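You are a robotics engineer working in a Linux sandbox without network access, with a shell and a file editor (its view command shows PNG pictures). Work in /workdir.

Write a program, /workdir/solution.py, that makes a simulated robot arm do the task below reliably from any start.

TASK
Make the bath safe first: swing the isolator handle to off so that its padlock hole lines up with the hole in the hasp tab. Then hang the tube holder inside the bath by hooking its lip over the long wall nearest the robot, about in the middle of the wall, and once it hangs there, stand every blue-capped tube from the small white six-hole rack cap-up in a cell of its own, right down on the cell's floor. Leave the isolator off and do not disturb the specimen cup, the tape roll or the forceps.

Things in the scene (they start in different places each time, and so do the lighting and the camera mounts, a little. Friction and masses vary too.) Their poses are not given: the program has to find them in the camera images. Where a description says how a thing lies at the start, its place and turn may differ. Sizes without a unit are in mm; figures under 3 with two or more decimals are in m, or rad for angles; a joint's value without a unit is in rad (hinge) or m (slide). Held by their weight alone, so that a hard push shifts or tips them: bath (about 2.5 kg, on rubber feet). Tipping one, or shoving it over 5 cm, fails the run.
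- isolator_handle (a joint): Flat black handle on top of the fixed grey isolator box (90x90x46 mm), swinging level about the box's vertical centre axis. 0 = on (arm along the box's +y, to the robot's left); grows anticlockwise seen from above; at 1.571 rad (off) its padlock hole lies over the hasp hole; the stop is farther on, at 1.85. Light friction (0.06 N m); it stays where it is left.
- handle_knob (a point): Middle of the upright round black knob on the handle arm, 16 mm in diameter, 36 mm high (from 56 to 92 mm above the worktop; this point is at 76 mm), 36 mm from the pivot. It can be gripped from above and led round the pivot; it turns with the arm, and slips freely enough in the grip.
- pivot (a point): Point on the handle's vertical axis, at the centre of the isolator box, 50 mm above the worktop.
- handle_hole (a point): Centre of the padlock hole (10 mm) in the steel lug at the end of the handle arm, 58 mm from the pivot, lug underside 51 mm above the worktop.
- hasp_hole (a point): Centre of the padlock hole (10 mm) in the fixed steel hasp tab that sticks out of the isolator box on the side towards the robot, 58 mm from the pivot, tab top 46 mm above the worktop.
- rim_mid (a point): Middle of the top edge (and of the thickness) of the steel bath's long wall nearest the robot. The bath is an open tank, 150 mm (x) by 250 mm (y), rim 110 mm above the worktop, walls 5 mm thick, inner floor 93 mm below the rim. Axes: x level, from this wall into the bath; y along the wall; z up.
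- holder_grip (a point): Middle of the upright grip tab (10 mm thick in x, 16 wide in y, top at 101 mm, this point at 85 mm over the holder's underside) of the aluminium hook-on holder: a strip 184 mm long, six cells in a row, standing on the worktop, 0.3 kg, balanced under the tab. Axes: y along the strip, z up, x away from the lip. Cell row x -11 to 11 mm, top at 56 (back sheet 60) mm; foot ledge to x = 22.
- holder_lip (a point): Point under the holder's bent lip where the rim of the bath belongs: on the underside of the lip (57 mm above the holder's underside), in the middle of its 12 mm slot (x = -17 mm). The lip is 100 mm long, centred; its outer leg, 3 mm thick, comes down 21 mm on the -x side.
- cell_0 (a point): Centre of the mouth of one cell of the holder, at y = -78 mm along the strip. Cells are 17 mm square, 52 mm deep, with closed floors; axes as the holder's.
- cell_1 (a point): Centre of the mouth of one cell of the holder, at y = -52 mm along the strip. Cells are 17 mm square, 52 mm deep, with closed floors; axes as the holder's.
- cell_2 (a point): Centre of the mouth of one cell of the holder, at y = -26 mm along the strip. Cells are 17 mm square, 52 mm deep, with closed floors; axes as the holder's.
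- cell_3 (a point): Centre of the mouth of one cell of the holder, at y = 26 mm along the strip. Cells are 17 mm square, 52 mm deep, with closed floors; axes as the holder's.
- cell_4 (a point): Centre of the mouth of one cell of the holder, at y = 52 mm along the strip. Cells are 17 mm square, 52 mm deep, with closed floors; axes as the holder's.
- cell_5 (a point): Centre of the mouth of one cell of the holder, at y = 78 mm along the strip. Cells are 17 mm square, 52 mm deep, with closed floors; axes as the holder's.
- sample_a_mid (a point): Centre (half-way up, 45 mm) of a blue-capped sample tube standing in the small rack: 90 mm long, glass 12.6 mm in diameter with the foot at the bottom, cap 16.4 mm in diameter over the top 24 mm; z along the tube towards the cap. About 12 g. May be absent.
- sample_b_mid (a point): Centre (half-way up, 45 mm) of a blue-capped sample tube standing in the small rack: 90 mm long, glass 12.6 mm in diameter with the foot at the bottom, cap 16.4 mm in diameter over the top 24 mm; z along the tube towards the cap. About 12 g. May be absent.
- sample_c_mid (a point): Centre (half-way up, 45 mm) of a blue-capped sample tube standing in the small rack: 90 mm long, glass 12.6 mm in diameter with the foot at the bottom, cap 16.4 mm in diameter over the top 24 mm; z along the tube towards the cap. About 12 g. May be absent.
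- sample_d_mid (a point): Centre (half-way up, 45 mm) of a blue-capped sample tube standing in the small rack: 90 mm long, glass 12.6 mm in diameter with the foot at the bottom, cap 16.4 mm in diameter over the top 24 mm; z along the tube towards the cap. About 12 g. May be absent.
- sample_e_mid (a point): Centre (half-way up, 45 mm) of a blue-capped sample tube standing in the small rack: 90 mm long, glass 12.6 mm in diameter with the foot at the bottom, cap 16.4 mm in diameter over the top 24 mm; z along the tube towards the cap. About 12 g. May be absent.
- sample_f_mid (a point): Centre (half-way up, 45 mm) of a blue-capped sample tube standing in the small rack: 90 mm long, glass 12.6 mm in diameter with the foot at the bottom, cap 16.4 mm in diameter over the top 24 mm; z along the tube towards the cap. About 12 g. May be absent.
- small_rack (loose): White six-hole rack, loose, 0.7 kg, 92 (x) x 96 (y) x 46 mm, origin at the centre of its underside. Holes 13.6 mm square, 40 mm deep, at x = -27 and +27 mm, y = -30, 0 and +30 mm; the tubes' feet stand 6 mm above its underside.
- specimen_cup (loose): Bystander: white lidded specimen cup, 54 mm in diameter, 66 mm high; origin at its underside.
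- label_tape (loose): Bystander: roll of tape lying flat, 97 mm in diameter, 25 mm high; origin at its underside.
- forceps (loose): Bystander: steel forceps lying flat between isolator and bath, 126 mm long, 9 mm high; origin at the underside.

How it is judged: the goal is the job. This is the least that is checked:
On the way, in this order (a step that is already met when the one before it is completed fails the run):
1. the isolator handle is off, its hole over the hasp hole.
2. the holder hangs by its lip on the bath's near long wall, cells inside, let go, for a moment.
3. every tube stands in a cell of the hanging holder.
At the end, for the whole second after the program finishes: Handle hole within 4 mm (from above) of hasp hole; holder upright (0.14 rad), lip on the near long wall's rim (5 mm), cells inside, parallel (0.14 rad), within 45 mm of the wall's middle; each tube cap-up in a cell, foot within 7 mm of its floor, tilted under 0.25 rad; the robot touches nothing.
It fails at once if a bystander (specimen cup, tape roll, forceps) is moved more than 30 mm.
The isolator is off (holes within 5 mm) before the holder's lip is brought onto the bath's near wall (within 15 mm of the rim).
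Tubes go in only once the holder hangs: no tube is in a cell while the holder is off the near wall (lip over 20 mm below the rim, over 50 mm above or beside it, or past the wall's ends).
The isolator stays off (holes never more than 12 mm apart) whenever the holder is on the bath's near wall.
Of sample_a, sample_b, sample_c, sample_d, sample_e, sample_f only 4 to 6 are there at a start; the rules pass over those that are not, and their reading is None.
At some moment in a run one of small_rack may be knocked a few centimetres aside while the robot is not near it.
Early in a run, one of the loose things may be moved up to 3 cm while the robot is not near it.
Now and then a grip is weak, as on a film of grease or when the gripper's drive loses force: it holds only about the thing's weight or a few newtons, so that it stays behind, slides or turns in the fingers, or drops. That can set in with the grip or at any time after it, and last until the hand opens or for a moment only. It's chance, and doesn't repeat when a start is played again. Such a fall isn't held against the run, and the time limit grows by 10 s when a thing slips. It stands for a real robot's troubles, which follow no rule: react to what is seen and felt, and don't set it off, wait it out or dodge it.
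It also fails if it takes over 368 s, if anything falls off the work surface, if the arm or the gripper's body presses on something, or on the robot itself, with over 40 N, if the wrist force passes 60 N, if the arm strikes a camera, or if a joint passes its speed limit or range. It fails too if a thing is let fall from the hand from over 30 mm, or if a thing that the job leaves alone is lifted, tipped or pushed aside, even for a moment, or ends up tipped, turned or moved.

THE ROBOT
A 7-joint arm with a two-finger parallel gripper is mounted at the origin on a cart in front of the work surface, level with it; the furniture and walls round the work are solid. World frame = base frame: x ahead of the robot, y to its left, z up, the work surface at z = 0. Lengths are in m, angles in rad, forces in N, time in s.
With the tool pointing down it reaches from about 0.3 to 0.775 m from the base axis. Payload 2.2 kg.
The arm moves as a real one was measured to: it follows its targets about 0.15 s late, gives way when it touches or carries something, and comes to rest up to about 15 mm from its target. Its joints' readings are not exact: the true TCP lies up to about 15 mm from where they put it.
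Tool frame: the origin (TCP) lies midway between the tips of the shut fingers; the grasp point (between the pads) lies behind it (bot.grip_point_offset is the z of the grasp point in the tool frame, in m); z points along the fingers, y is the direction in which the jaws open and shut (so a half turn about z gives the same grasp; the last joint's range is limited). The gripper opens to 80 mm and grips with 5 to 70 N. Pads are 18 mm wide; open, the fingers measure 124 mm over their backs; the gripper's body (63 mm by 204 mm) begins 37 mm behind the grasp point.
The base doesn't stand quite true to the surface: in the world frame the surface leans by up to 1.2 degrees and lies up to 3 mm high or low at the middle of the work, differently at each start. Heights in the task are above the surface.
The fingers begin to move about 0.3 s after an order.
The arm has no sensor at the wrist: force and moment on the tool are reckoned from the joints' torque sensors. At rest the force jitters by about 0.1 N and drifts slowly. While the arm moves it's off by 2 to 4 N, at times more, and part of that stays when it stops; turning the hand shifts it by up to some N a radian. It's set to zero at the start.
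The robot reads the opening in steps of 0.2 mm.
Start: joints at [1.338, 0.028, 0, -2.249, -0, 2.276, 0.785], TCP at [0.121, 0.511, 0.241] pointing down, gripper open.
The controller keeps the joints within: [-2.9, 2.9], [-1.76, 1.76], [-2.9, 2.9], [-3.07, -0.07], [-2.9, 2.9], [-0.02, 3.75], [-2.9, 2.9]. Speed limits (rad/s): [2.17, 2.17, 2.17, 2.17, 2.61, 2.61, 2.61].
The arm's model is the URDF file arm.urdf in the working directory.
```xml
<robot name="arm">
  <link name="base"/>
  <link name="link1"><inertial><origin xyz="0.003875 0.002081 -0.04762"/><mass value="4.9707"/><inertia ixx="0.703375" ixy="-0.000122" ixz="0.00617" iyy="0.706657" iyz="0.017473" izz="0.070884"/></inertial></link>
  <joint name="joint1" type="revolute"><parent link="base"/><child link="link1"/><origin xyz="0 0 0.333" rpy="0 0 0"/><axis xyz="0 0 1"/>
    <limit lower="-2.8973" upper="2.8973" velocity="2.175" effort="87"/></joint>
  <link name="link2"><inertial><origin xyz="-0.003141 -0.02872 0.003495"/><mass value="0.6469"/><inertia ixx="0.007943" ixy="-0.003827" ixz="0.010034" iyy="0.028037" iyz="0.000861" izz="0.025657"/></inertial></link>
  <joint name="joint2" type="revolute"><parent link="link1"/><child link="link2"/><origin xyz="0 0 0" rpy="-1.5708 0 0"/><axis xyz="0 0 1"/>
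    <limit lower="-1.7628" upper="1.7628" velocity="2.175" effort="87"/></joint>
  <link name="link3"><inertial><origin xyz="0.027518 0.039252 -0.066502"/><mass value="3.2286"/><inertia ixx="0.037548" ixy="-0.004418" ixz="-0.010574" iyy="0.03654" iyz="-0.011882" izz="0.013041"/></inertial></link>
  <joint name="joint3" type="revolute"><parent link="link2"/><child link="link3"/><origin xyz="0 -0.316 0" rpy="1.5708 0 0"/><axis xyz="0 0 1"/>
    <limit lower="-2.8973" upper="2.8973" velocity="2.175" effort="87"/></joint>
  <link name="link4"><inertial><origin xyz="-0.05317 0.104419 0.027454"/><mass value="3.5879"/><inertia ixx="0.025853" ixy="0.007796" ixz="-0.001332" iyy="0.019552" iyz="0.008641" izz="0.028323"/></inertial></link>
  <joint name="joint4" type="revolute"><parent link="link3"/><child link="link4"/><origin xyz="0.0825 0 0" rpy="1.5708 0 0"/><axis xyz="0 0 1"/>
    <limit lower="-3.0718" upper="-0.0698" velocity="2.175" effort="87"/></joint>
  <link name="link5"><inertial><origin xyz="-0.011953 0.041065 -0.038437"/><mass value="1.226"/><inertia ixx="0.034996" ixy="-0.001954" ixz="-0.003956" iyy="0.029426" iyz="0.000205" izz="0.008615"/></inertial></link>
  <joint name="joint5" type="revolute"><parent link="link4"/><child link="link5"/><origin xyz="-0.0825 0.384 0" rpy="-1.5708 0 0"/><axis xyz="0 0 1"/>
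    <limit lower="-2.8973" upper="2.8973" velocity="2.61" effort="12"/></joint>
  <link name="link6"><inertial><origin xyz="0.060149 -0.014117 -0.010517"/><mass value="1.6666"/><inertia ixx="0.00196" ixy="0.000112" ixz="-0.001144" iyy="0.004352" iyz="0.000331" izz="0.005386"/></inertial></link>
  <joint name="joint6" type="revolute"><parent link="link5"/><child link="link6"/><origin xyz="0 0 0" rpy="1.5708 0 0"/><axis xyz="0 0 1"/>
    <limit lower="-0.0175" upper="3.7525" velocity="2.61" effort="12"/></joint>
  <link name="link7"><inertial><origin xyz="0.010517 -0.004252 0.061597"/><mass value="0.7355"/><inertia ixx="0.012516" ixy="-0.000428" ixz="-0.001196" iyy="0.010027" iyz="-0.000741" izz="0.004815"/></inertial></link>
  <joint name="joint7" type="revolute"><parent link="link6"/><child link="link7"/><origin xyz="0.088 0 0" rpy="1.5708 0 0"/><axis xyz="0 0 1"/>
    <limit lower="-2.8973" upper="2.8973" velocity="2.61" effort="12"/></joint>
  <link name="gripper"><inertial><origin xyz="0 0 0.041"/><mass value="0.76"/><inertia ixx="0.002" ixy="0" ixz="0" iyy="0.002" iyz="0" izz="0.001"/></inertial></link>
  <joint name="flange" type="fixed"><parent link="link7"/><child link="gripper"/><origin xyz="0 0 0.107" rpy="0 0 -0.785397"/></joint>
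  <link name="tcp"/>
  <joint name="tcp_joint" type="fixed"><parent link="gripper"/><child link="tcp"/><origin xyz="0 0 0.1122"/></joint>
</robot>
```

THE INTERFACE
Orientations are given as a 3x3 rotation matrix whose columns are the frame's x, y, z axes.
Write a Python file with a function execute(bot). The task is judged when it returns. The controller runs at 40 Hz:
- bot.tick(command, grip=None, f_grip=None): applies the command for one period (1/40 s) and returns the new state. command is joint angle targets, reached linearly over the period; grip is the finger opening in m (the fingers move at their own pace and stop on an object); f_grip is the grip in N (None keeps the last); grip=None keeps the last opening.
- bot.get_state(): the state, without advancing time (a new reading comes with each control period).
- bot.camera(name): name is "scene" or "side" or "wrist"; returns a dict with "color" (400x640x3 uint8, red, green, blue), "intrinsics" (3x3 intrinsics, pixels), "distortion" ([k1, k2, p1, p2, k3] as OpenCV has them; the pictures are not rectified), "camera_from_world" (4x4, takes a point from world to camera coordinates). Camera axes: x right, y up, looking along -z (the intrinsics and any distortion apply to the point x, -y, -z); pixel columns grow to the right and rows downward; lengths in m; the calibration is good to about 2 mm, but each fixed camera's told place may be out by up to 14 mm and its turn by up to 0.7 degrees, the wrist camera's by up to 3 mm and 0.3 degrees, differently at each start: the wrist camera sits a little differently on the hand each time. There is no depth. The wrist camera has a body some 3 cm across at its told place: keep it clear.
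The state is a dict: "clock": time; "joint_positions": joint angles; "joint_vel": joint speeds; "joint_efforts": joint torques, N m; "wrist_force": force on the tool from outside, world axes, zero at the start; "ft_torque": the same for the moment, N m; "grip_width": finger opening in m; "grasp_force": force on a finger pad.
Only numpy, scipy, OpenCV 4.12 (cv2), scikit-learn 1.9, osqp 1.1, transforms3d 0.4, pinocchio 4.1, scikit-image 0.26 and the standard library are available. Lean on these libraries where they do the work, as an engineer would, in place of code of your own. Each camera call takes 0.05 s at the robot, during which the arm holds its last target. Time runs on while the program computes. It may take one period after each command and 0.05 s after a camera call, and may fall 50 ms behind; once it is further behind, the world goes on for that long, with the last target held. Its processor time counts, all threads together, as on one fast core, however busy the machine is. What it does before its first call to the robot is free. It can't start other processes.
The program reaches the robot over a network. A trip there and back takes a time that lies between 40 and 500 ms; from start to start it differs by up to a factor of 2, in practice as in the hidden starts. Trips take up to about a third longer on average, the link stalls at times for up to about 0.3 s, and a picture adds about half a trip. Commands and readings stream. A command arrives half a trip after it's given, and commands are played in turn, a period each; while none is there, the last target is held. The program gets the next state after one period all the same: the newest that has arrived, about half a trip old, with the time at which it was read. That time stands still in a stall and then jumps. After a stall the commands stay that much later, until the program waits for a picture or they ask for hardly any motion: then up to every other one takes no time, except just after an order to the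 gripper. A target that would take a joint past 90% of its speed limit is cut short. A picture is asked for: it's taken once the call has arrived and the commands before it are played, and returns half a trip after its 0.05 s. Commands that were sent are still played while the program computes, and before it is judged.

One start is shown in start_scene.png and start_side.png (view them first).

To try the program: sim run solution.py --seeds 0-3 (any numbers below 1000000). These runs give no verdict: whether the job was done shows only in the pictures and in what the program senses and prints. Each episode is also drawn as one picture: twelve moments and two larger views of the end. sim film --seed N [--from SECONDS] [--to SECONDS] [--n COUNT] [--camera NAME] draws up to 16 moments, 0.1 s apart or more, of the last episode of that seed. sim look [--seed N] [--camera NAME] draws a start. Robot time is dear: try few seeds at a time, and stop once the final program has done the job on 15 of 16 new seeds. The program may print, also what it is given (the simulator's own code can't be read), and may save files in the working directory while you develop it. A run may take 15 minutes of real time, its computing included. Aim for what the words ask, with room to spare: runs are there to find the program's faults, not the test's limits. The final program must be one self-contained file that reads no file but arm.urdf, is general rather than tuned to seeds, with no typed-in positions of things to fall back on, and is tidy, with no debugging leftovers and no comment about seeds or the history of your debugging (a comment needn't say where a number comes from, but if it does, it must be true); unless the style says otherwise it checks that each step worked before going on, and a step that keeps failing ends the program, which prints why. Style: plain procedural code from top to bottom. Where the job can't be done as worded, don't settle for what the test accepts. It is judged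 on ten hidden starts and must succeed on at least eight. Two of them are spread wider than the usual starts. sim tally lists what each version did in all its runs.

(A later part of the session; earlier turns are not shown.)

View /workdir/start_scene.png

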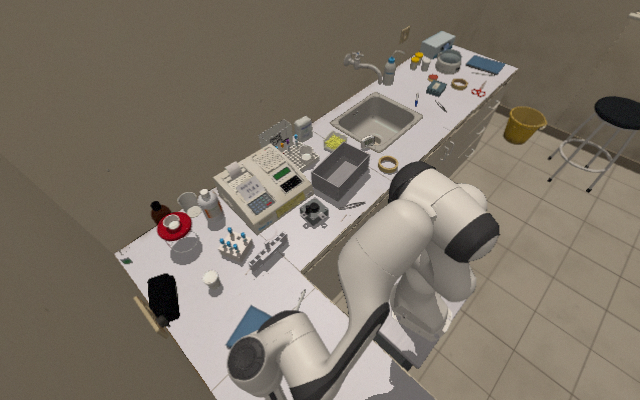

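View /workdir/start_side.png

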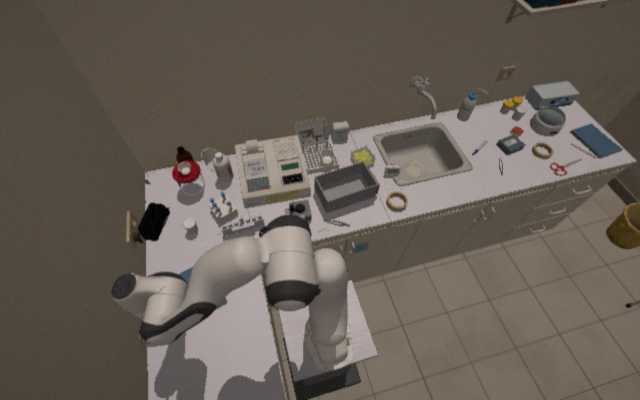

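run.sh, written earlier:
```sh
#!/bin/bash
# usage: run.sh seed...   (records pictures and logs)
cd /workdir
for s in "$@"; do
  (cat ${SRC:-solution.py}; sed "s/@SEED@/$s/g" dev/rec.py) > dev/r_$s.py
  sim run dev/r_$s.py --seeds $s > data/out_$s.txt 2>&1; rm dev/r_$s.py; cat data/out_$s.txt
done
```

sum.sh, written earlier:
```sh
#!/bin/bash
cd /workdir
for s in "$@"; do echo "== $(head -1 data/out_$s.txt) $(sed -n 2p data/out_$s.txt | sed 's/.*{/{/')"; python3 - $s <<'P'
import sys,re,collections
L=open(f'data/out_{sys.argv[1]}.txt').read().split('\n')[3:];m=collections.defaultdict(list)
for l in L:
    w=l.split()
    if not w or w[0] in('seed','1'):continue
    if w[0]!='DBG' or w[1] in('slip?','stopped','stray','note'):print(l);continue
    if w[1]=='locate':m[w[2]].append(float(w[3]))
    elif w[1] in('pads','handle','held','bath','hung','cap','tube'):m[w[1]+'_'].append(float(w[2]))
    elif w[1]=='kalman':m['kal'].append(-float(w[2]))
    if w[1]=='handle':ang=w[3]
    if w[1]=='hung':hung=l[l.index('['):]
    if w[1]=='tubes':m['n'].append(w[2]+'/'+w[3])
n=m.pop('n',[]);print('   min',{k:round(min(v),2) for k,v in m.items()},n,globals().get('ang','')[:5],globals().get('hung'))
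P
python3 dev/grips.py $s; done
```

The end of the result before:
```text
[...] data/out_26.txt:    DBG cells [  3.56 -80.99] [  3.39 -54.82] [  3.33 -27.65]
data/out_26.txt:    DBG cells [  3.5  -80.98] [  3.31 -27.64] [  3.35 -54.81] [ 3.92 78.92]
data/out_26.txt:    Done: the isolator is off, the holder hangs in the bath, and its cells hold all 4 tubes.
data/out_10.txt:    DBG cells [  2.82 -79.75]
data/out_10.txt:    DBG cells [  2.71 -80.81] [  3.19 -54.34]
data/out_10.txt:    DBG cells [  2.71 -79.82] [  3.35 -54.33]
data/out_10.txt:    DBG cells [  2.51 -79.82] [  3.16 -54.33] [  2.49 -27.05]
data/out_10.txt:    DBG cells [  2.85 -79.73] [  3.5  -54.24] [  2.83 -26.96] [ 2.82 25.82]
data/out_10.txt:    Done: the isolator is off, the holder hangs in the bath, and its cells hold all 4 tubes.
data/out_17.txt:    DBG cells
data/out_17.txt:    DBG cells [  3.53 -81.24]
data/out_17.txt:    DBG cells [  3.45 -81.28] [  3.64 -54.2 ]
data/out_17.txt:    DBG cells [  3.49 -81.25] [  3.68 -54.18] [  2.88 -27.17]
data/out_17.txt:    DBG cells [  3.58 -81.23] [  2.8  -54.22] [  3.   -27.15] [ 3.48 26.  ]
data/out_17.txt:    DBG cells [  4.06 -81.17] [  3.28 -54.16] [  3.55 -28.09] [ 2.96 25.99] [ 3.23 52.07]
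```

```bash
cd /workdir && tail -3 data/out_26.txt data/out_17.txt 2>/dev/null; ls -t pics | head -4; python3 - <<'E'
import sys; sys.path.insert(0,'/workdir/dev')
from ov import *
for s in (26,17):
    log,pics,fits=load(s)
    print(s,[(i,p['stack'][1],round(p['s']['clock'])) for i,p in enumerate(pics) if 'find_fallen_tube' in p['stack'] or 'pick_fallen_tube' in p['stack']], len(pics))
E
```

```text
film_29_17.png
film_30_26.png
film_31_10.png
film_28_6.png
26 [(39, 'sweep', 151), (40, 'sweep', 153), (41, 'sweep', 156), (42, 'find_fallen_tube', 159), (43, 'find_fallen_tube', 160), (44, 'pick_fallen_tube', 172), (47, 'sweep', 180), (48, 'sweep', 182), (49, 'sweep', 185), (50, 'find_fallen_tube', 187), (51, 'find_fallen_tube', 189), (52, 'pick_fallen_tube', 200)] 57
17 [(53, 'sweep', 222), (54, 'sweep', 225), (55, 'sweep', 227), (56, 'find_fallen_tube', 231), (57, 'find_fallen_tube', 233)] 58
```

```bash
cd /workdir && python3 dev/show.py data/run_26.pkl "[42,43,44,50,51,52,53,54]"; cp /tmp/a.png /tmp/b.png;  python3 dev/show.py data/run_17.pkl "[53,56,57]"
```

View /tmp/b.png

View /tmp/a.png

View /workdir/pics/film_30_26.png

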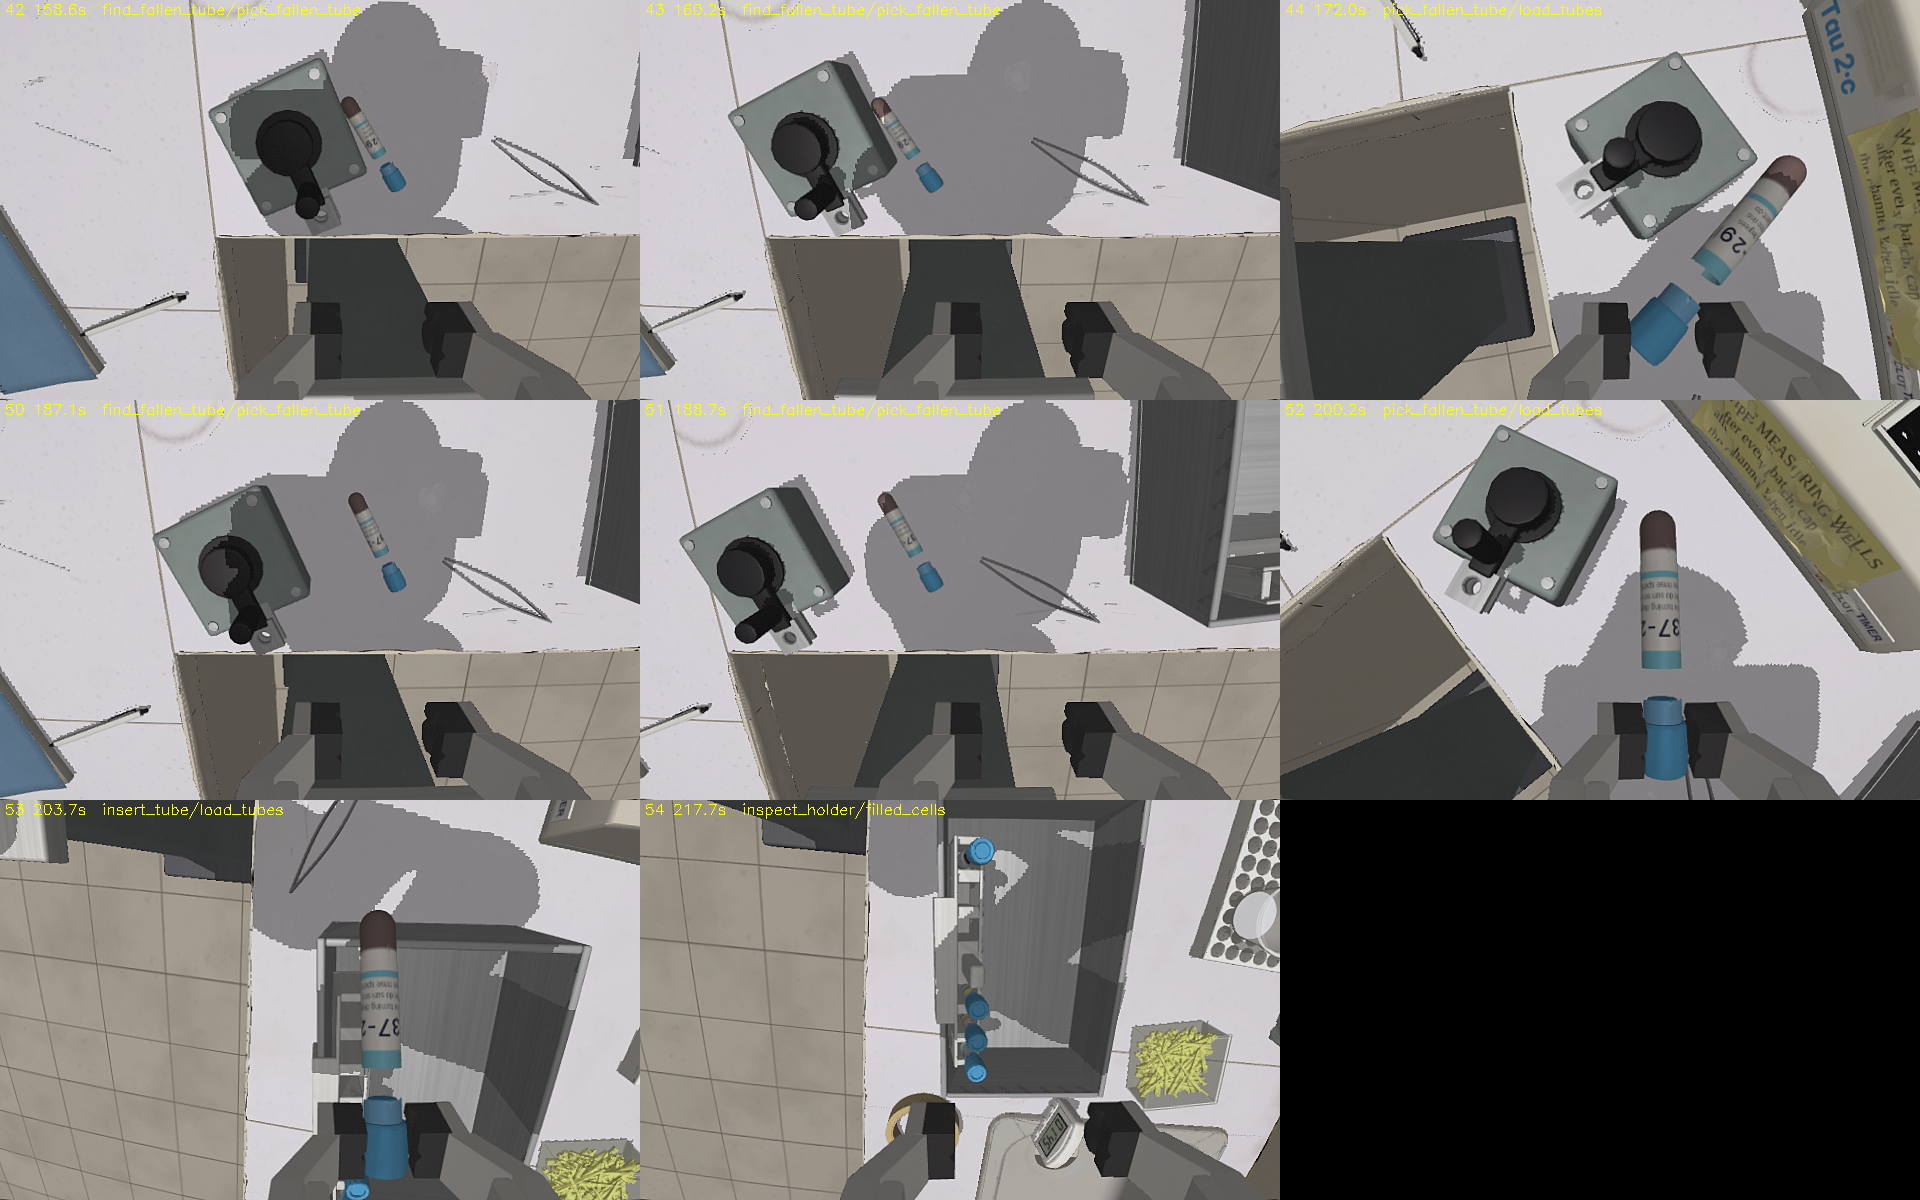

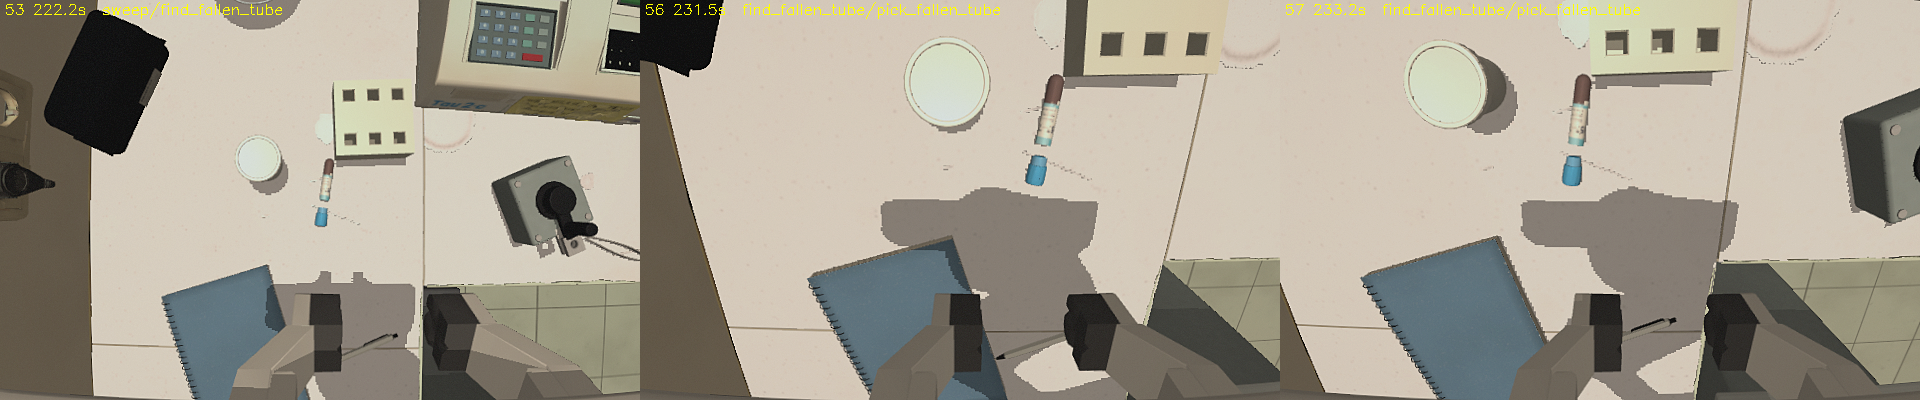

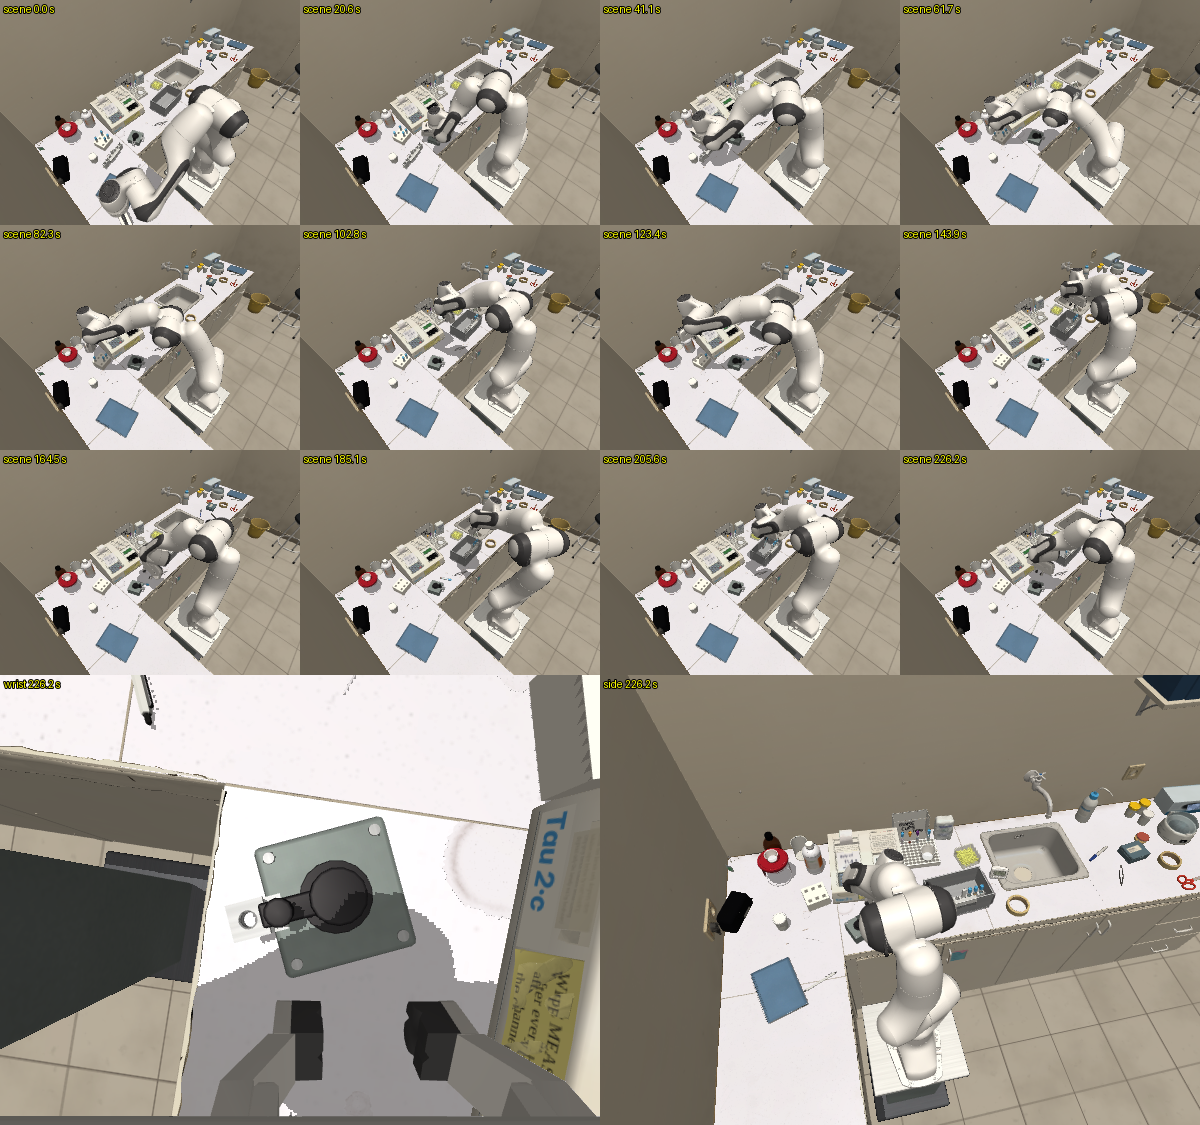

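```bash
cd /workdir && python3 - <<'E'
import sys; sys.path.insert(0,'/workdir/dev')
from ov import *
ims=[]
for s,n in ((26,43),(26,51),(17,57)):
    log,pics,fits=load(s)
    fs=[f for f in fits if f['n']==n]
    print(s,np.array([f['score'] for f in fs]))
    f=max(fs,key=lambda f:f['score']);v=view_of(pics[n])
    ims.append(overlay(v,[(TUBE_ENDS,f['pose'],[(GLASS,f['pose'])],'tint')],f=6))
sheet(ims,'/tmp/a.png')
E
```

View /tmp/a.png

```text
26 [0.05 0.06 0.08 0.17 0.27 0.55 0.57 0.26 0.29 0.18 0.06 0.01 0.05 0.05 0.05 0.02 0.06 0.02 0.04 0.17 0.3  0.28 0.31 0.26 0.19 0.04 0.05 0.04 0.04 0.09 0.13 0.05 0.07
 0.05 0.12 0.27 0.23 0.34 0.34 0.26 0.27 0.09 0.02 0.02 0.02 0.   0.01 0.02 0.01 0.02 0.03 0.06 0.2  0.09 0.2  0.16 0.06 0.03 0.03 0.04 0.06 0.04 0.04]
26 [0.1  0.11 0.15 0.29 0.57 0.59 0.59 0.28 0.15 0.07 0.03 0.03 0.01 0.04 0.02 0.02 0.02 0.03 0.05 0.17 0.22 0.21 0.19 0.18 0.02 0.04 0.09 0.04 0.11 0.12 0.08 0.1  0.14
 0.13 0.37 0.35 0.25 0.28 0.26 0.11 0.05 0.04 0.02 0.02 0.01 0.05 0.06 0.01 0.03 0.03 0.08 0.18 0.2  0.18 0.2  0.09 0.04 0.04 0.02 0.02 0.02 0.02 0.03]
17 [0.24 0.27 0.08 0.08 0.1  0.04 0.04 0.04 0.02 0.03 0.03 0.05 0.07 0.13 0.24 0.26 0.18 0.09 0.05 0.06 0.03 0.04 0.04 0.04 0.05 0.08 0.2  0.25 0.35 0.24 0.29 0.23 0.2
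 0.16 0.08 0.05 0.02 0.03 0.02 0.02 0.02 0.03 0.04 0.08 0.2  0.23 0.2  0.23 0.13 0.05 0.04 0.02 0.05 0.03 0.08 0.01 0.07 0.14 0.14 0.28 0.29 0.43 0.42]
```

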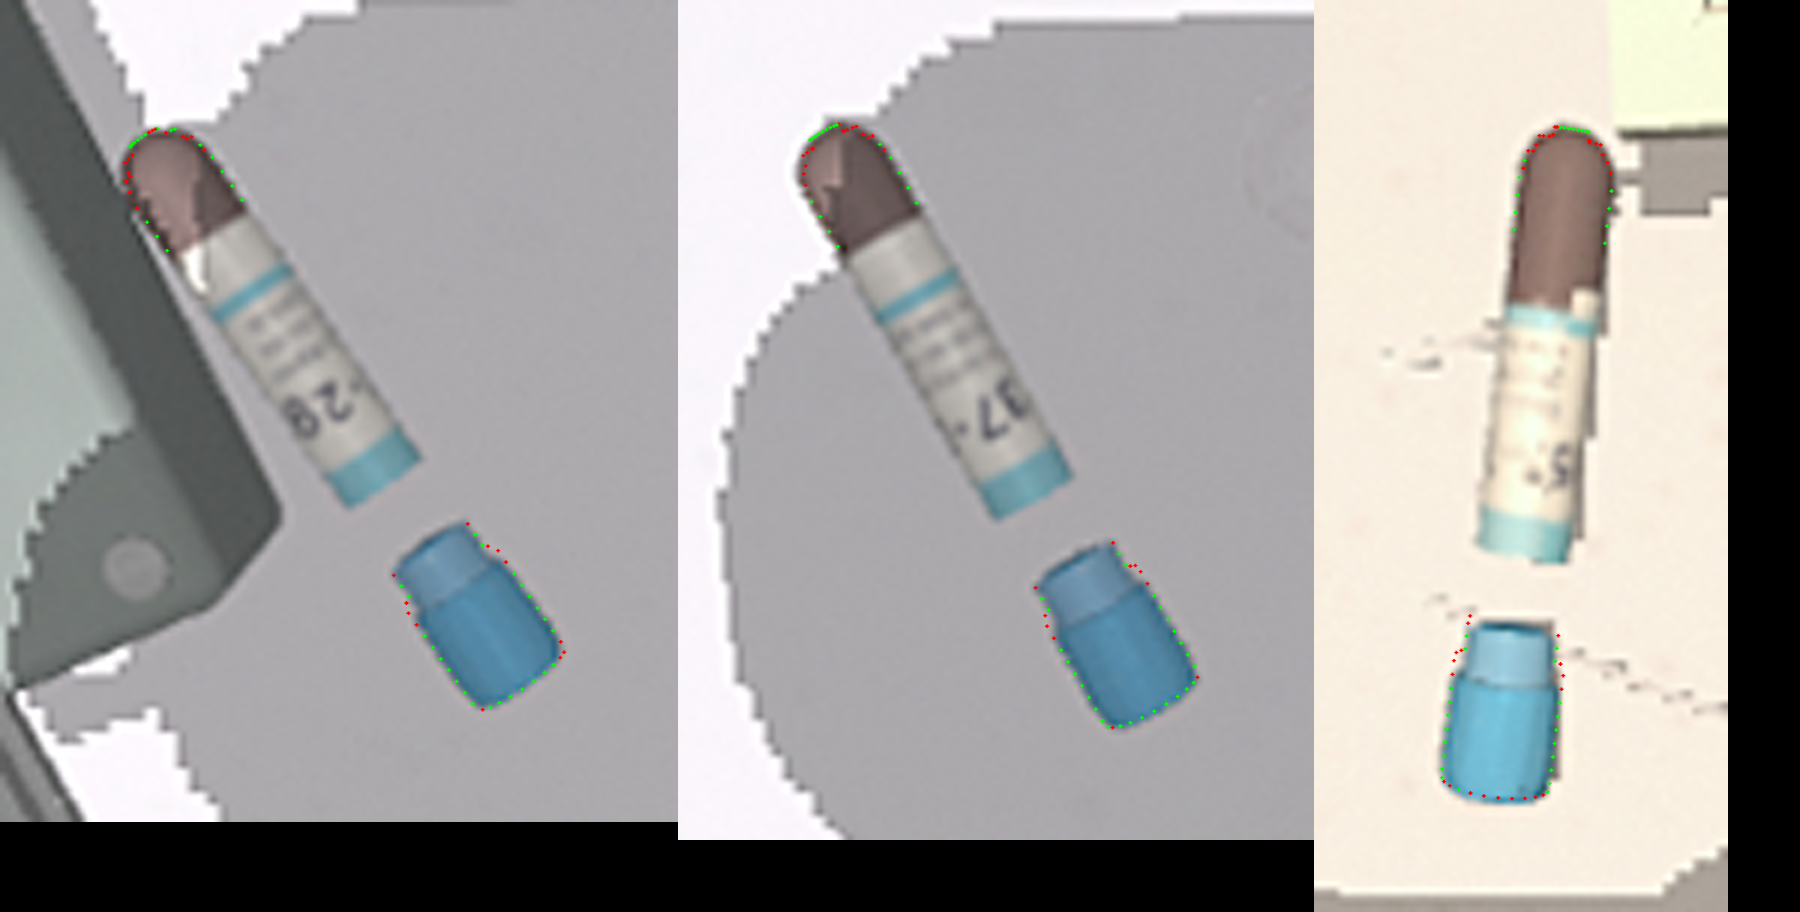

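```bash
cd /workdir && python3 - <<'E'
import sys; sys.path.insert(0,'/workdir/dev')
from ov import *
for s,n in ((26,43),(26,51),(17,57)):
    log,pics,fits=load(s)
    fs=[f for f in fits if f['n']==n];v=view_of(pics[n])
    print(s,np.round(sample(v.tint,project(v,np.array([apply(f['guess'],(0,0,.008)) for f in fs])))[:,1]).astype(int))
E
PYTHONPATH=dev python3 - <<'E'
from ed import *
rep('''        found = best_of(fit_tube(views[1], TUBE_ENDS, T, [1 * MM, 2 * MM, 3 * MM, 0.08, 0.03, 1e-3]) for T in guesses)
''','''        feet = np.array([apply(T, (0, 0, 8 * MM)) for T in guesses])
        redness = sum(sample(view.tint, project(view, feet))[:, 1] for view in views)
        found = best_of(fit_tube(views[1], TUBE_ENDS, guesses[i], [1 * MM, 2 * MM, 3 * MM, 0.08, 0.03, 1e-3])
                        for i in np.argsort(redness)[-4:])
''')
rep('''        if found.score > 0.5:
            return found.pose
    raise Failed("a tube has fallen where it cannot be picked up")''','''        if found.score > 0.3:
            return found.pose
    raise Failed("a tube has fallen where it cannot be picked up")''')
rep('(0, 0.4, -0.4, 0.8, -0.8)','(0, 0.3, -0.3, 0.55, -0.55)')
rep('''        take_hold(r, 16 * MM, 25)
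        held = inv''','''        if not take_hold(r, 16 * MM, 25):
            let_go(r, 40 * MM, 0.06)
            return None
        held = inv''')
rep('''"""Take a fallen tube by its cap, from as far behind as the worktop allows. Returns its pose in the tool frame."""''','''"""Take a fallen tube by its cap, the hand slanting. Returns its pose in the tool frame, or None if it did not come."""''')
save()
E
(DROPS="'t2':3.5" dev/run.sh 31 >/dev/null & DROPS="'t3':4.2" dev/run.sh 32 > /dev/null & DROPS="'t1':3.5" dev/run.sh 17 >/dev/null; wait); dev/sum.sh 31 32 17
```

```text
26 [ 0  0  0  0  0  9 23  0  0  0  0  0  0  0  0  0  0  0  0  0  0  0  1  0  0 21 12 15 20  0  0  0  0  0  0  0  0  0 28 17  0  0  0  0  0  0  0  0  0  0  0  0  0  0  0  0
  0  0  0  0  0  0  0]
26 [ 0  0  0  0  0 14  1  0  0  0  0  0  0  0  0  0  0  0  0  0  0  0  0  0  0  0  0  0  1  2 20 23 22 21  2  0  1  0  1  1  0  0  0  0  0  0  0  0  0  0  0  0  0  0  0  0
  0  0  1  0  1  0  0]
17 [ 0  0  0  0  0  1  0  1  1  0  0  0  0  0  0  3  0  0  0  0  0  0  0  0  0  1  1  0  1  1  0  0  1  1  1  0  1  1  1  1  0  1  1  1  0  0  0  1  0  0  0  0  0  0  1  0
  0  1  1  0  0 12 14]
== seed 31: ran (268.27 s, 8.6 s of it while the program computed) {'wrist_N': 11.03, 'joint_speed': 0.61}
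    DBG note cluster 4 [0.63 0.3 ]
    DBG slip? 0.562367 0.60232127
    DBG slip? 0.5976902 0.5853802
    DBG stray [0.39 0.12] [394.19 117.93  11.13] 0.64876133 [393.8  118.04  10.86] [-0.69 -0.72  0.04]
    DBG stray try 0.55 [1.98 0.5  0.01]
    DBG slip? 0.12082811 0.30541825
    DBG slip? 0.29700807 0.28884584
    DBG stopped [-1.61  0.08  4.21] 212.775
    DBG slip? 0.29226193 0.2875018
    DBG stopped [-0.98  0.6   5.06] 223.4833
    DBG slip? 0.29198793 0.27909562
    DBG stopped [-1.23  0.49  4.37] 233.3417
    DBG slip? 0.30099067 0.51976633
    DBG stopped [0.56 0.3  4.97] 242.9083
    Done: the isolator is off, the holder hangs in the bath, and its cells hold all 4 tubes.
   min {'pads_': 0.9, 'kal': -74.6, 'isolator': 0.63, 'handle_': 0.53, 'bath': 0.89, 'holder': 0.8, 'held_': 0.66, 'bath_': 0.34, 'hung_': 0.7, 'cap_': 0.12, 'tube_': 0.29} ['4/0', '3/1', '2/1', '1/2', '1/2', '1/2', '0/3', '0/4'] 1.560 [  2.52   1.7   -0.29   2.52 114.2    8.11]
31 18s:F19.9-20.3/w15.7-15.7 33s:F20.0-20.0/w15.7-15.7 49s:F60.0-60.0/w9.6-9.6 74s:F25.0-25.0/w15.7-15.7 97s:F25.0-25.0/w15.7-15.7 116s:F25.0-25.0/w15.7-15.7 155s:F25.0-25.0/w15.7-15.7 198s:F24.9-25.0/w15.5-15.5
== seed 32: ran (179.5 s, 4.75 s of it while the program computed) {'wrist_N': 4.54, 'joint_speed': 0.61}
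    DBG note cluster 4 [0.61 0.29]
    DBG stray [0.45 0.1 ] [451.93 102.17   8.  ] 0.60451317 [452.69 102.55   8.38] [-0.99 -0.16  0.02]
    Stopped: a tube has fallen where the gripper has no room to pick it up.
   min {'pads_': 0.93, 'kal': -6.7, 'isolator': 0.71, 'handle_': 0.8, 'bath': 0.97, 'holder': 0.79, 'held_': 0.76, 'bath_': 0.93, 'hung_': 0.88, 'cap_': 0.77, 'tube_': 0.65} ['4/0', '3/1', '2/2', '1/2', '0/3'] 1.562 [  3.59  -0.51   0.06  -0.91 134.48   0.35]
32 20s:F20.0-20.0/w15.5-15.5 43s:F60.0-60.0/w9.6-9.6 71s:F25.0-25.0/w15.7-15.7 95s:F25.0-25.0/w15.7-15.7 121s:F25.0-25.0/w15.7-15.7 143s:F25.0-25.0/w15.7-15.7
== seed 17: ran (234.99 s, 4.52 s of it while the program computed) {'wrist_N': 3.37, 'joint_speed': 0.59}
    DBG note cluster 6 [0.62 0.3 ]
    Stopped: a tube has fallen where it cannot be picked up.
   min {'pads_': 0.91, 'kal': -8.1, 'isolator': 0.69, 'handle_': 0.75, 'bath': 0.96, 'holder': 0.78, 'held_': 0.74, 'bath_': 0.87, 'hung_': 0.72, 'cap_': 0.72, 'tube_': 0.62} ['6/0', '5/0', '4/1', '2/2', '2/3', '1/4', '0/5'] 1.560 [  3.49  -0.38   0.28  -1.44 137.13   0.47]
17 19s:F20.0-20.0/w15.5-15.5 39s:F60.0-60.0/w9.6-9.6 65s:F25.0-25.0/w15.7-15.7 86s:F25.0-25.0/w15.7-15.7 115s:F25.0-25.0/w15.7-15.7 142s:F25.0-25.0/w15.7-15.7 171s:F25.0-25.0/w15.7-15.7 198s:F25.0-25.0/w15.7-15.7
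```

```bash
cd /workdir && cat data/out_31.txt; python3 - <<'E'
import sys; sys.path.insert(0,'/workdir/dev')
from ov import *
for s in (31,32,17):
    log,pics,fits=load(s)
    print(s,[(i,p['stack'][1][:9],round(p['s']['clock'])) for i,p in enumerate(pics)])
E
```

```text
seed 31: ran (268.27 s, 8.6 s of it while the program computed)
  peaks (forces smoothed over 0.04 s; joint_speed as a share of its limit): {'wrist_N': 11.03, 'joint_speed': 0.61}
  printed:
    DBG pads 0.903924 [ 1.22  2.32 -0.71 -2.83 -1.93  4.24]
    DBG kalman 3.6
    DBG survey isolator 0.51 0.74 [ 0.49 -0.05  0.01]
    DBG kalman 0.4
    DBG survey bath 0.8 0.6 [ 0.55 -0.27  0.01]
    DBG kalman 23.1
    DBG survey holder 0.57 0.77 [0.51 0.21 0.01]
    DBG kalman 24.3
    DBG note cluster 4 [0.63 0.3 ]
    DBG locate isolator 0.79102117 [ -1.52   4.98  -1.3   14.   -23.98 -10.57]
    DBG kalman 7.7
    DBG handle 0.5293501 0.360117137591004 12.375
    DBG locate isolator 0.6339592 [  0.22   0.01  -2.26   4.28 -22.6   -1.98]
    DBG kalman 27.0
    DBG hold 0.015745 19.93060290813446
    DBG locate isolator 0.6594986 [  0.4    1.96   0.55  19.9  -26.59  15.86]
    DBG kalman 26.5
    DBG locate isolator 0.8271669 [  1.36   0.09   0.49   9.8  -16.26  -2.45]
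    DBG kalman 4.9
    DBG handle 0.5495349 1.5418166283054755 27.3167
    DBG locate isolator 0.6713261 [  0.51   0.7   -0.47  14.26 -21.59   2.14]
    DBG kalman 18.5
    DBG hold 0.015745 19.99609351158142
    DBG locate isolator 0.6780083 [  0.84   0.44   0.06  12.58 -17.27  -1.2 ]
    DBG kalman 14.2
    DBG locate isolator 0.83762527 [  0.7    0.23   0.57   7.95 -11.96  -0.96]
    DBG kalman 3.3
    DBG handle 0.6194054 1.5618374770495345 39.2167
    DBG locate bath 0.8867914 [  3.99  12.02   1.65  13.66 -29.14  -5.63]
    DBG kalman 74.6
    DBG locate holder 0.8354438 [-4.92  0.69  0.08  2.93 -7.84 -6.03]
    DBG kalman 3.6
    DBG locate holder 0.7970306 [  0.77   0.11   1.26  11.8  -13.99   1.6 ]
    DBG kalman 27.4
    DBG hold 0.009635 59.980162382125854
    DBG held 0.8074196 [ 0.36  0.12  0.52  9.86 -1.12  0.24]
    DBG held 0.77165484 [ 0.3   0.01 -0.66  2.13  1.02  2.55]
    DBG bath 0.5456193 [-0.67  0.39  0.01 -0.16 -0.14  2.94]
    DBG held 0.8396425 [-0.31  0.2   0.67 -0.05 -0.88 -3.2 ]
    DBG bath 0.34264633 [ 0.05 -0.15 -0.35  0.72 -0.2  -6.07]
    DBG held 0.65811014 [  1.01  -2.02   0.74 -33.83 -17.84  -3.66]
    DBG down [ -1.78  -2.16   0.24 -33.91 -17.82  -3.64]
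    DBG bath 0.6449918 [-0.33  0.51 -0.12  0.76 -0.06  7.94]
    DBG hung 0.8145388 [  2.89   1.72   0.06   3.85 132.48   8.01]
    DBG caps [0.78 0.86 0.94 0.87]
    DBG tubes 4 0
    DBG cap 0.7565795 [-0.18 -1.12  0.33] 0.2999999999999998
    DBG hold 0.015745 24.99958634376526
    DBG tube 0.7007616 [  2.25  -0.29   1.59   1.25 -18.85  -0.  ] 24.99966859817505
    DBG tube 0.70286673 [ 0.24  0.17  0.    1.35 -0.48 -0.  ] 24.999474585056305
    DBG bath 0.52537376 [ 0.65 -0.81  0.53  0.26 -0.98 -5.81]
    DBG hung 0.79706764 [  2.04   1.31   0.45   2.42 110.82  10.88]
    DBG inserted [ 0.1  -1.55  2.18  1.27 -1.48  1.28] 84.7917
    DBG bath 0.6362676 [ 0.26 -0.1   0.75  0.84 -1.27 -1.01]
    DBG hung 0.82810843 [  2.54   1.79   0.18   5.32 121.67   9.36]
    DBG cells [  2.6  -80.54]
    DBG caps [0.85 0.87 0.77]
    DBG tubes 3 1
    DBG cap 0.7997038 [-0.45 -1.52  0.22] 0.2999999999999998
    DBG hold 0.015745 24.99960869550705
    DBG tube 0.68105847 [  2.21  -0.34   1.4   -0.17 -18.28  -0.  ] 24.99966412782669
    DBG bath 0.6176872 [ 0.11 -0.16  0.59  0.6  -1.05 -0.22]
    DBG hung 0.833374 [  2.48   1.81   0.06   8.56 124.81  10.05]
    DBG cells [  2.32 -80.27]
    DBG caps [0.96 0.69]
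    DBG caps [0.54 0.55]
    DBG tubes 2 1
    DBG cap 0.7946166 [ 0.49 -3.72  0.2 ] 0.2999999999999998
    DBG hold 0.015745 24.99779373407364
    DBG tube 0.61983514 [  2.21  -0.4    1.22  -0.36 -20.63  -0.  ] 24.99771147966385
    DBG tube 0.6351561 [ 0.04  0.08 -0.14  0.91 -1.58 -0.  ] 24.997946619987488
    DBG bath 0.652809 [ 0.13  0.88  0.52  0.25 -1.15 -4.89]
    DBG hung 0.82794493 [  1.97   0.72  -0.02   1.28 101.42  12.  ]
    DBG inserted [ 0.2  -1.57  2.24  1.24 -1.51  0.92] 127.2917
    DBG bath 0.66286904 [-0.17 -0.75  0.65  0.37 -1.02  3.89]
    DBG hung 0.7817155 [  2.48   1.74   0.01   4.13 116.37  11.46]
    DBG cells [  2.97 -80.64] [  2.08 -53.64]
    DBG caps [0.81]
    DBG caps [0.58]
    DBG tubes 1 2
    DBG cap 0.12431418 [-2.79 -0.85  0.3 ] 0.2999999999999998
    DBG caps [0.91]
    DBG caps [0.58]
    DBG tubes 1 2
    DBG cap 0.23780946 [ 2.05 -1.09 -0.14] 0.9999999999999998
    DBG caps [0.91]
    DBG caps [0.58]
    DBG tubes 1 2
    DBG cap 0.79722613 [-0.15 -2.49  0.11] -0.4
    DBG hold 0.015745 24.97063010931015
    DBG slip? 0.562367 0.60232127
    DBG tube 0.562367 [  1.75  -0.14   1.08   2.02 -11.91  -0.  ] 24.971607327461243
    DBG slip? 0.5976902 0.5853802
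    DBG tube 0.5976902 [ 0.38  0.4   0.13  3.48 -2.11  0.  ] 24.971362352371216
    DBG bath 0.60204434 [ 0.18  0.82  0.29  0.11 -0.74 -4.74]
    DBG hung 0.704668 [  2.09   0.38   0.2    7.26 104.18  14.46]
    DBG inserted [ 0.03 -1.7   2.33  0.01 -1.11  1.02] 167.6
    DBG bath 0.6033701 [-0.18 -0.86  0.58  0.04 -1.15  4.8 ]
    DBG hung 0.7764482 [  2.48   1.78   0.1   10.24 120.31  10.77]
    DBG cells [  2.72 -80.13] [  2.81 -54.13] [  2.91 -27.13]
    DBG caps []
    DBG caps []
    DBG tubes 0 3
    DBG stray [0.39 0.12] [394.19 117.93  11.13] 0.64876133 [393.8  118.04  10.86] [-0.69 -0.72  0.04]
    DBG stray try 0.55 [1.98 0.5  0.01]
    DBG hold 0.01551 24.953207939397544
    DBG slip? 0.12082811 0.30541825
    DBG tube 0.30541825 [  10.41   -0.89    4.28   -1.17 -124.82   -0.03] 24.952007972169667
    DBG slip? 0.29700807 0.28884584
    DBG tube 0.29700807 [-0.01 -0.   -0.03  0.01 -0.15  0.  ] 24.952213098295033
    DBG bath 0.4546911 [-0.42 -2.52  0.26  1.47 -0.96 -1.09]
    DBG hung 0.8295563 [  3.14   0.38   0.11   2.91 111.81  14.11]
    DBG stopped [-1.61  0.08  4.21] 212.775
    DBG inserted [ -0.11  -4.95  50.56 -14.71  -3.95   9.5 ] 213.2833
    DBG slip? 0.29226193 0.2875018
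    DBG tube 0.29226193 [-0.06 -0.02  0.03 -0.05  0.06 -0.  ] 24.953798395581543
    DBG bath 0.44809243 [-0.44 -2.53  0.25  1.46 -0.99 -1.  ]
    DBG hung 0.8378154 [  3.16   0.48   0.2    5.86 111.4   15.69]
    DBG stopped [-0.98  0.6   5.06] 223.4833
    DBG inserted [ -0.44  -4.76  50.26 -13.     0.12  10.1 ] 224.0333
    DBG slip? 0.29198793 0.27909562
    DBG tube 0.29198793 [-0.14 -0.03  0.04 -0.03  0.6  -0.  ] 24.953577120322734
    DBG bath 0.44079968 [-0.41 -2.43  0.25  1.39 -1.03 -1.13]
    DBG hung 0.8018267 [ 3.05 -0.02 -0.58 -1.52 99.69 13.84]
    DBG stopped [-1.23  0.49  4.37] 233.3417
    DBG inserted [  1.63  -4.25  51.24 -11.32   2.5    8.33] 233.8667
    DBG slip? 0.30099067 0.51976633
    DBG tube 0.51976633 [-10.86  -1.58   2.74  -4.04  82.91   0.19] 24.953797061461955
    DBG bath 0.43589175 [-0.48 -2.46  0.28  1.43 -1.06 -1.02]
    DBG hung 0.81035954 [  3.04  -0.43  -1.13  -3.35 106.51  14.14]
    DBG stopped [0.56 0.3  4.97] 242.9083
    DBG inserted [ -3.11  -4.37  54.93 -15.33   8.31   4.81] 243.5083
    DBG tube 0.6889961 [ 0.45 -0.28  0.06 -2.59 -9.32 -0.  ] 24.95225985534489
    DBG bath 0.42664137 [-0.47 -2.25  0.23  1.22 -1.02 -1.39]
    DBG hung 0.7639814 [ 2.91  0.32 -0.35  1.56 93.66 12.08]
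    DBG inserted [-0.29  1.42 12.28  4.1   0.87 -1.72] 253.3167
    DBG bath 0.6372059 [-0.2  -0.36  0.76  0.7  -1.22  1.71]
    DBG hung 0.78007925 [  2.52   1.7   -0.29   2.52 114.2    8.11]
    DBG cells [  3.26 -80.77] [  3.32 -54.77] [  2.38 -26.77] [ 2.6  78.23]
    DBG caps []
    DBG tubes 0 4
    DBG locate isolator 0.82435393 [-0.18 -0.03  0.1   5.31 -8.55  6.51]
    DBG kalman 4.6
    DBG handle 0.6435077 1.5609166036220223 266.45
    Done: the isolator is off, the holder hangs in the bath, and its cells hold all 4 tubes.
seed 31 drawn, picture: /workdir/pics/film_34_31.png
1 run
31 [(0, 'calibrate', 0), (1, 'sweep', 3), (2, 'sweep', 6), (3, 'sweep', 8), (4, 'read_isol', 12), (5, 'swing_han', 14), (6, 'swing_han', 25), (7, 'read_isol', 27), (8, 'swing_han', 29), (9, 'swing_han', 37), (10, 'read_isol', 39), (11, 'find', 42), (12, 'find', 45), (13, 'pick_hold', 47), (14, 'pick_hold', 51), (15, 'hook_hold', 55), (16, 'hook_hold', 58), (17, 'hook_hold', 62), (18, 'inspect_h', 66), (19, 'tubes_in_', 70), (20, 'pick_tube', 72), (21, 'pick_tube', 77), (22, 'insert_tu', 81), (23, 'inspect_h', 90), (24, 'tubes_in_', 93), (25, 'pick_tube', 95), (26, 'pick_tube', 100), (27, 'insert_tu', 104), (28, 'inspect_h', 106), (29, 'tubes_in_', 110), (30, 'tubes_in_', 112), (31, 'pick_tube', 114), (32, 'pick_tube', 119), (33, 'insert_tu', 124), (34, 'inspect_h', 132), (35, 'tubes_in_', 136), (36, 'tubes_in_', 138), (37, 'pick_tube', 140), (38, 'tubes_in_', 142), (39, 'tubes_in_', 144), (40, 'pick_tube', 147), (41, 'tubes_in_', 149), (42, 'tubes_in_', 151), (43, 'pick_tube', 153), (44, 'pick_tube', 158), (45, 'insert_tu', 164), (46, 'inspect_h', 172), (47, 'tubes_in_', 176), (48, 'tubes_in_', 178), (49, 'sweep', 180), (50, 'sweep', 183), (51, 'sweep', 186), (52, 'find_fall', 189), (53, 'find_fall', 190), (54, 'pick_fall', 202), (55, 'insert_tu', 206), (56, 'insert_tu', 218), (57, 'insert_tu', 228), (58, 'insert_tu', 238), (59, 'insert_tu', 247), (60, 'inspect_h', 259), (61, 'tubes_in_',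 263), (62, 'read_isol', 266)]
32 [(0, 'calibrate', 0), (1, 'sweep', 3), (2, 'sweep', 6), (3, 'sweep', 8), (4, 'read_isol', 14), (5, 'swing_han', 16), (6, 'swing_han', 28), (7, 'read_isol', 31), (8, 'find', 33), (9, 'find', 37), (10, 'pick_hold', 39), (11, 'pick_hold', 45), (12, 'hook_hold', 49), (13, 'hook_hold', 53), (14, 'hook_hold', 58), (15, 'inspect_h', 62), (16, 'tubes_in_', 66), (17, 'pick_tube', 68), (18, 'pick_tube', 73), (19, 'insert_tu', 78), (20, 'inspect_h', 87), (21, 'tubes_in_', 91), (22, 'pick_tube', 93), (23, 'pick_tube', 98), (24, 'insert_tu', 103), (25, 'inspect_h', 111), (26, 'tubes_in_', 115), (27, 'pick_tube', 118), (28, 'pick_tube', 123), (29, 'insert_tu', 129), (30, 'inspect_h', 131), (31, 'tubes_in_', 135), (32, 'tubes_in_', 137), (33, 'pick_tube', 139), (34, 'pick_tube', 146), (35, 'insert_tu', 150), (36, 'inspect_h', 159), (37, 'tubes_in_', 163), (38, 'tubes_in_', 165), (39, 'sweep', 168), (40, 'sweep', 170), (41, 'sweep', 173), (42, 'find_fall', 176), (43, 'find_fall', 178)]
17 [(0, 'calibrate', 0), (1, 'sweep', 3), (2, 'sweep', 6), (3, 'sweep', 8), (4, 'read_isol', 13), (5, 'swing_han', 15), (6, 'swing_han', 25), (7, 'read_isol', 28), (8, 'find', 31), (9, 'find', 35), (10, 'pick_hold', 36), (11, 'pick_hold', 42), (12, 'hook_hold', 46), (13, 'hook_hold', 48), (14, 'hook_hold', 52), (15, 'inspect_h', 56), (16, 'tubes_in_', 60), (17, 'pick_tube', 62), (18, 'pick_tube', 68), (19, 'insert_tu', 73), (20, 'inspect_h', 74), (21, 'tubes_in_', 78), (22, 'tubes_in_', 81), (23, 'pick_tube', 83), (24, 'pick_tube', 89), (25, 'insert_tu', 94), (26, 'inspect_h', 104), (27, 'tubes_in_', 108), (28, 'tubes_in_', 110), (29, 'pick_tube', 112), (30, 'pick_tube', 117), (31, 'insert_tu', 122), (32, 'inspect_h', 131), (33, 'tubes_in_', 134), (34, 'tubes_in_', 137), (35, 'pick_tube', 139), (36, 'pick_tube', 144), (37, 'insert_tu', 149), (38, 'inspect_h', 158), (39, 'tubes_in_', 162), (40, 'tubes_in_', 164), (41, 'pick_tube', 166), (42, 'pick_tube', 173), (43, 'insert_tu',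 178), (44, 'inspect_h', 187), (45, 'tubes_in_', 191), (46, 'tubes_in_', 193), (47, 'pick_tube', 195), (48, 'pick_tube', 201), (49, 'insert_tu', 205), (50, 'inspect_h', 214), (51, 'tubes_in_', 218), (52, 'tubes_in_', 220), (53, 'sweep', 222), (54, 'sweep', 225), (55, 'sweep', 227), (56, 'find_fall', 232), (57, 'find_fall', 233)]
```

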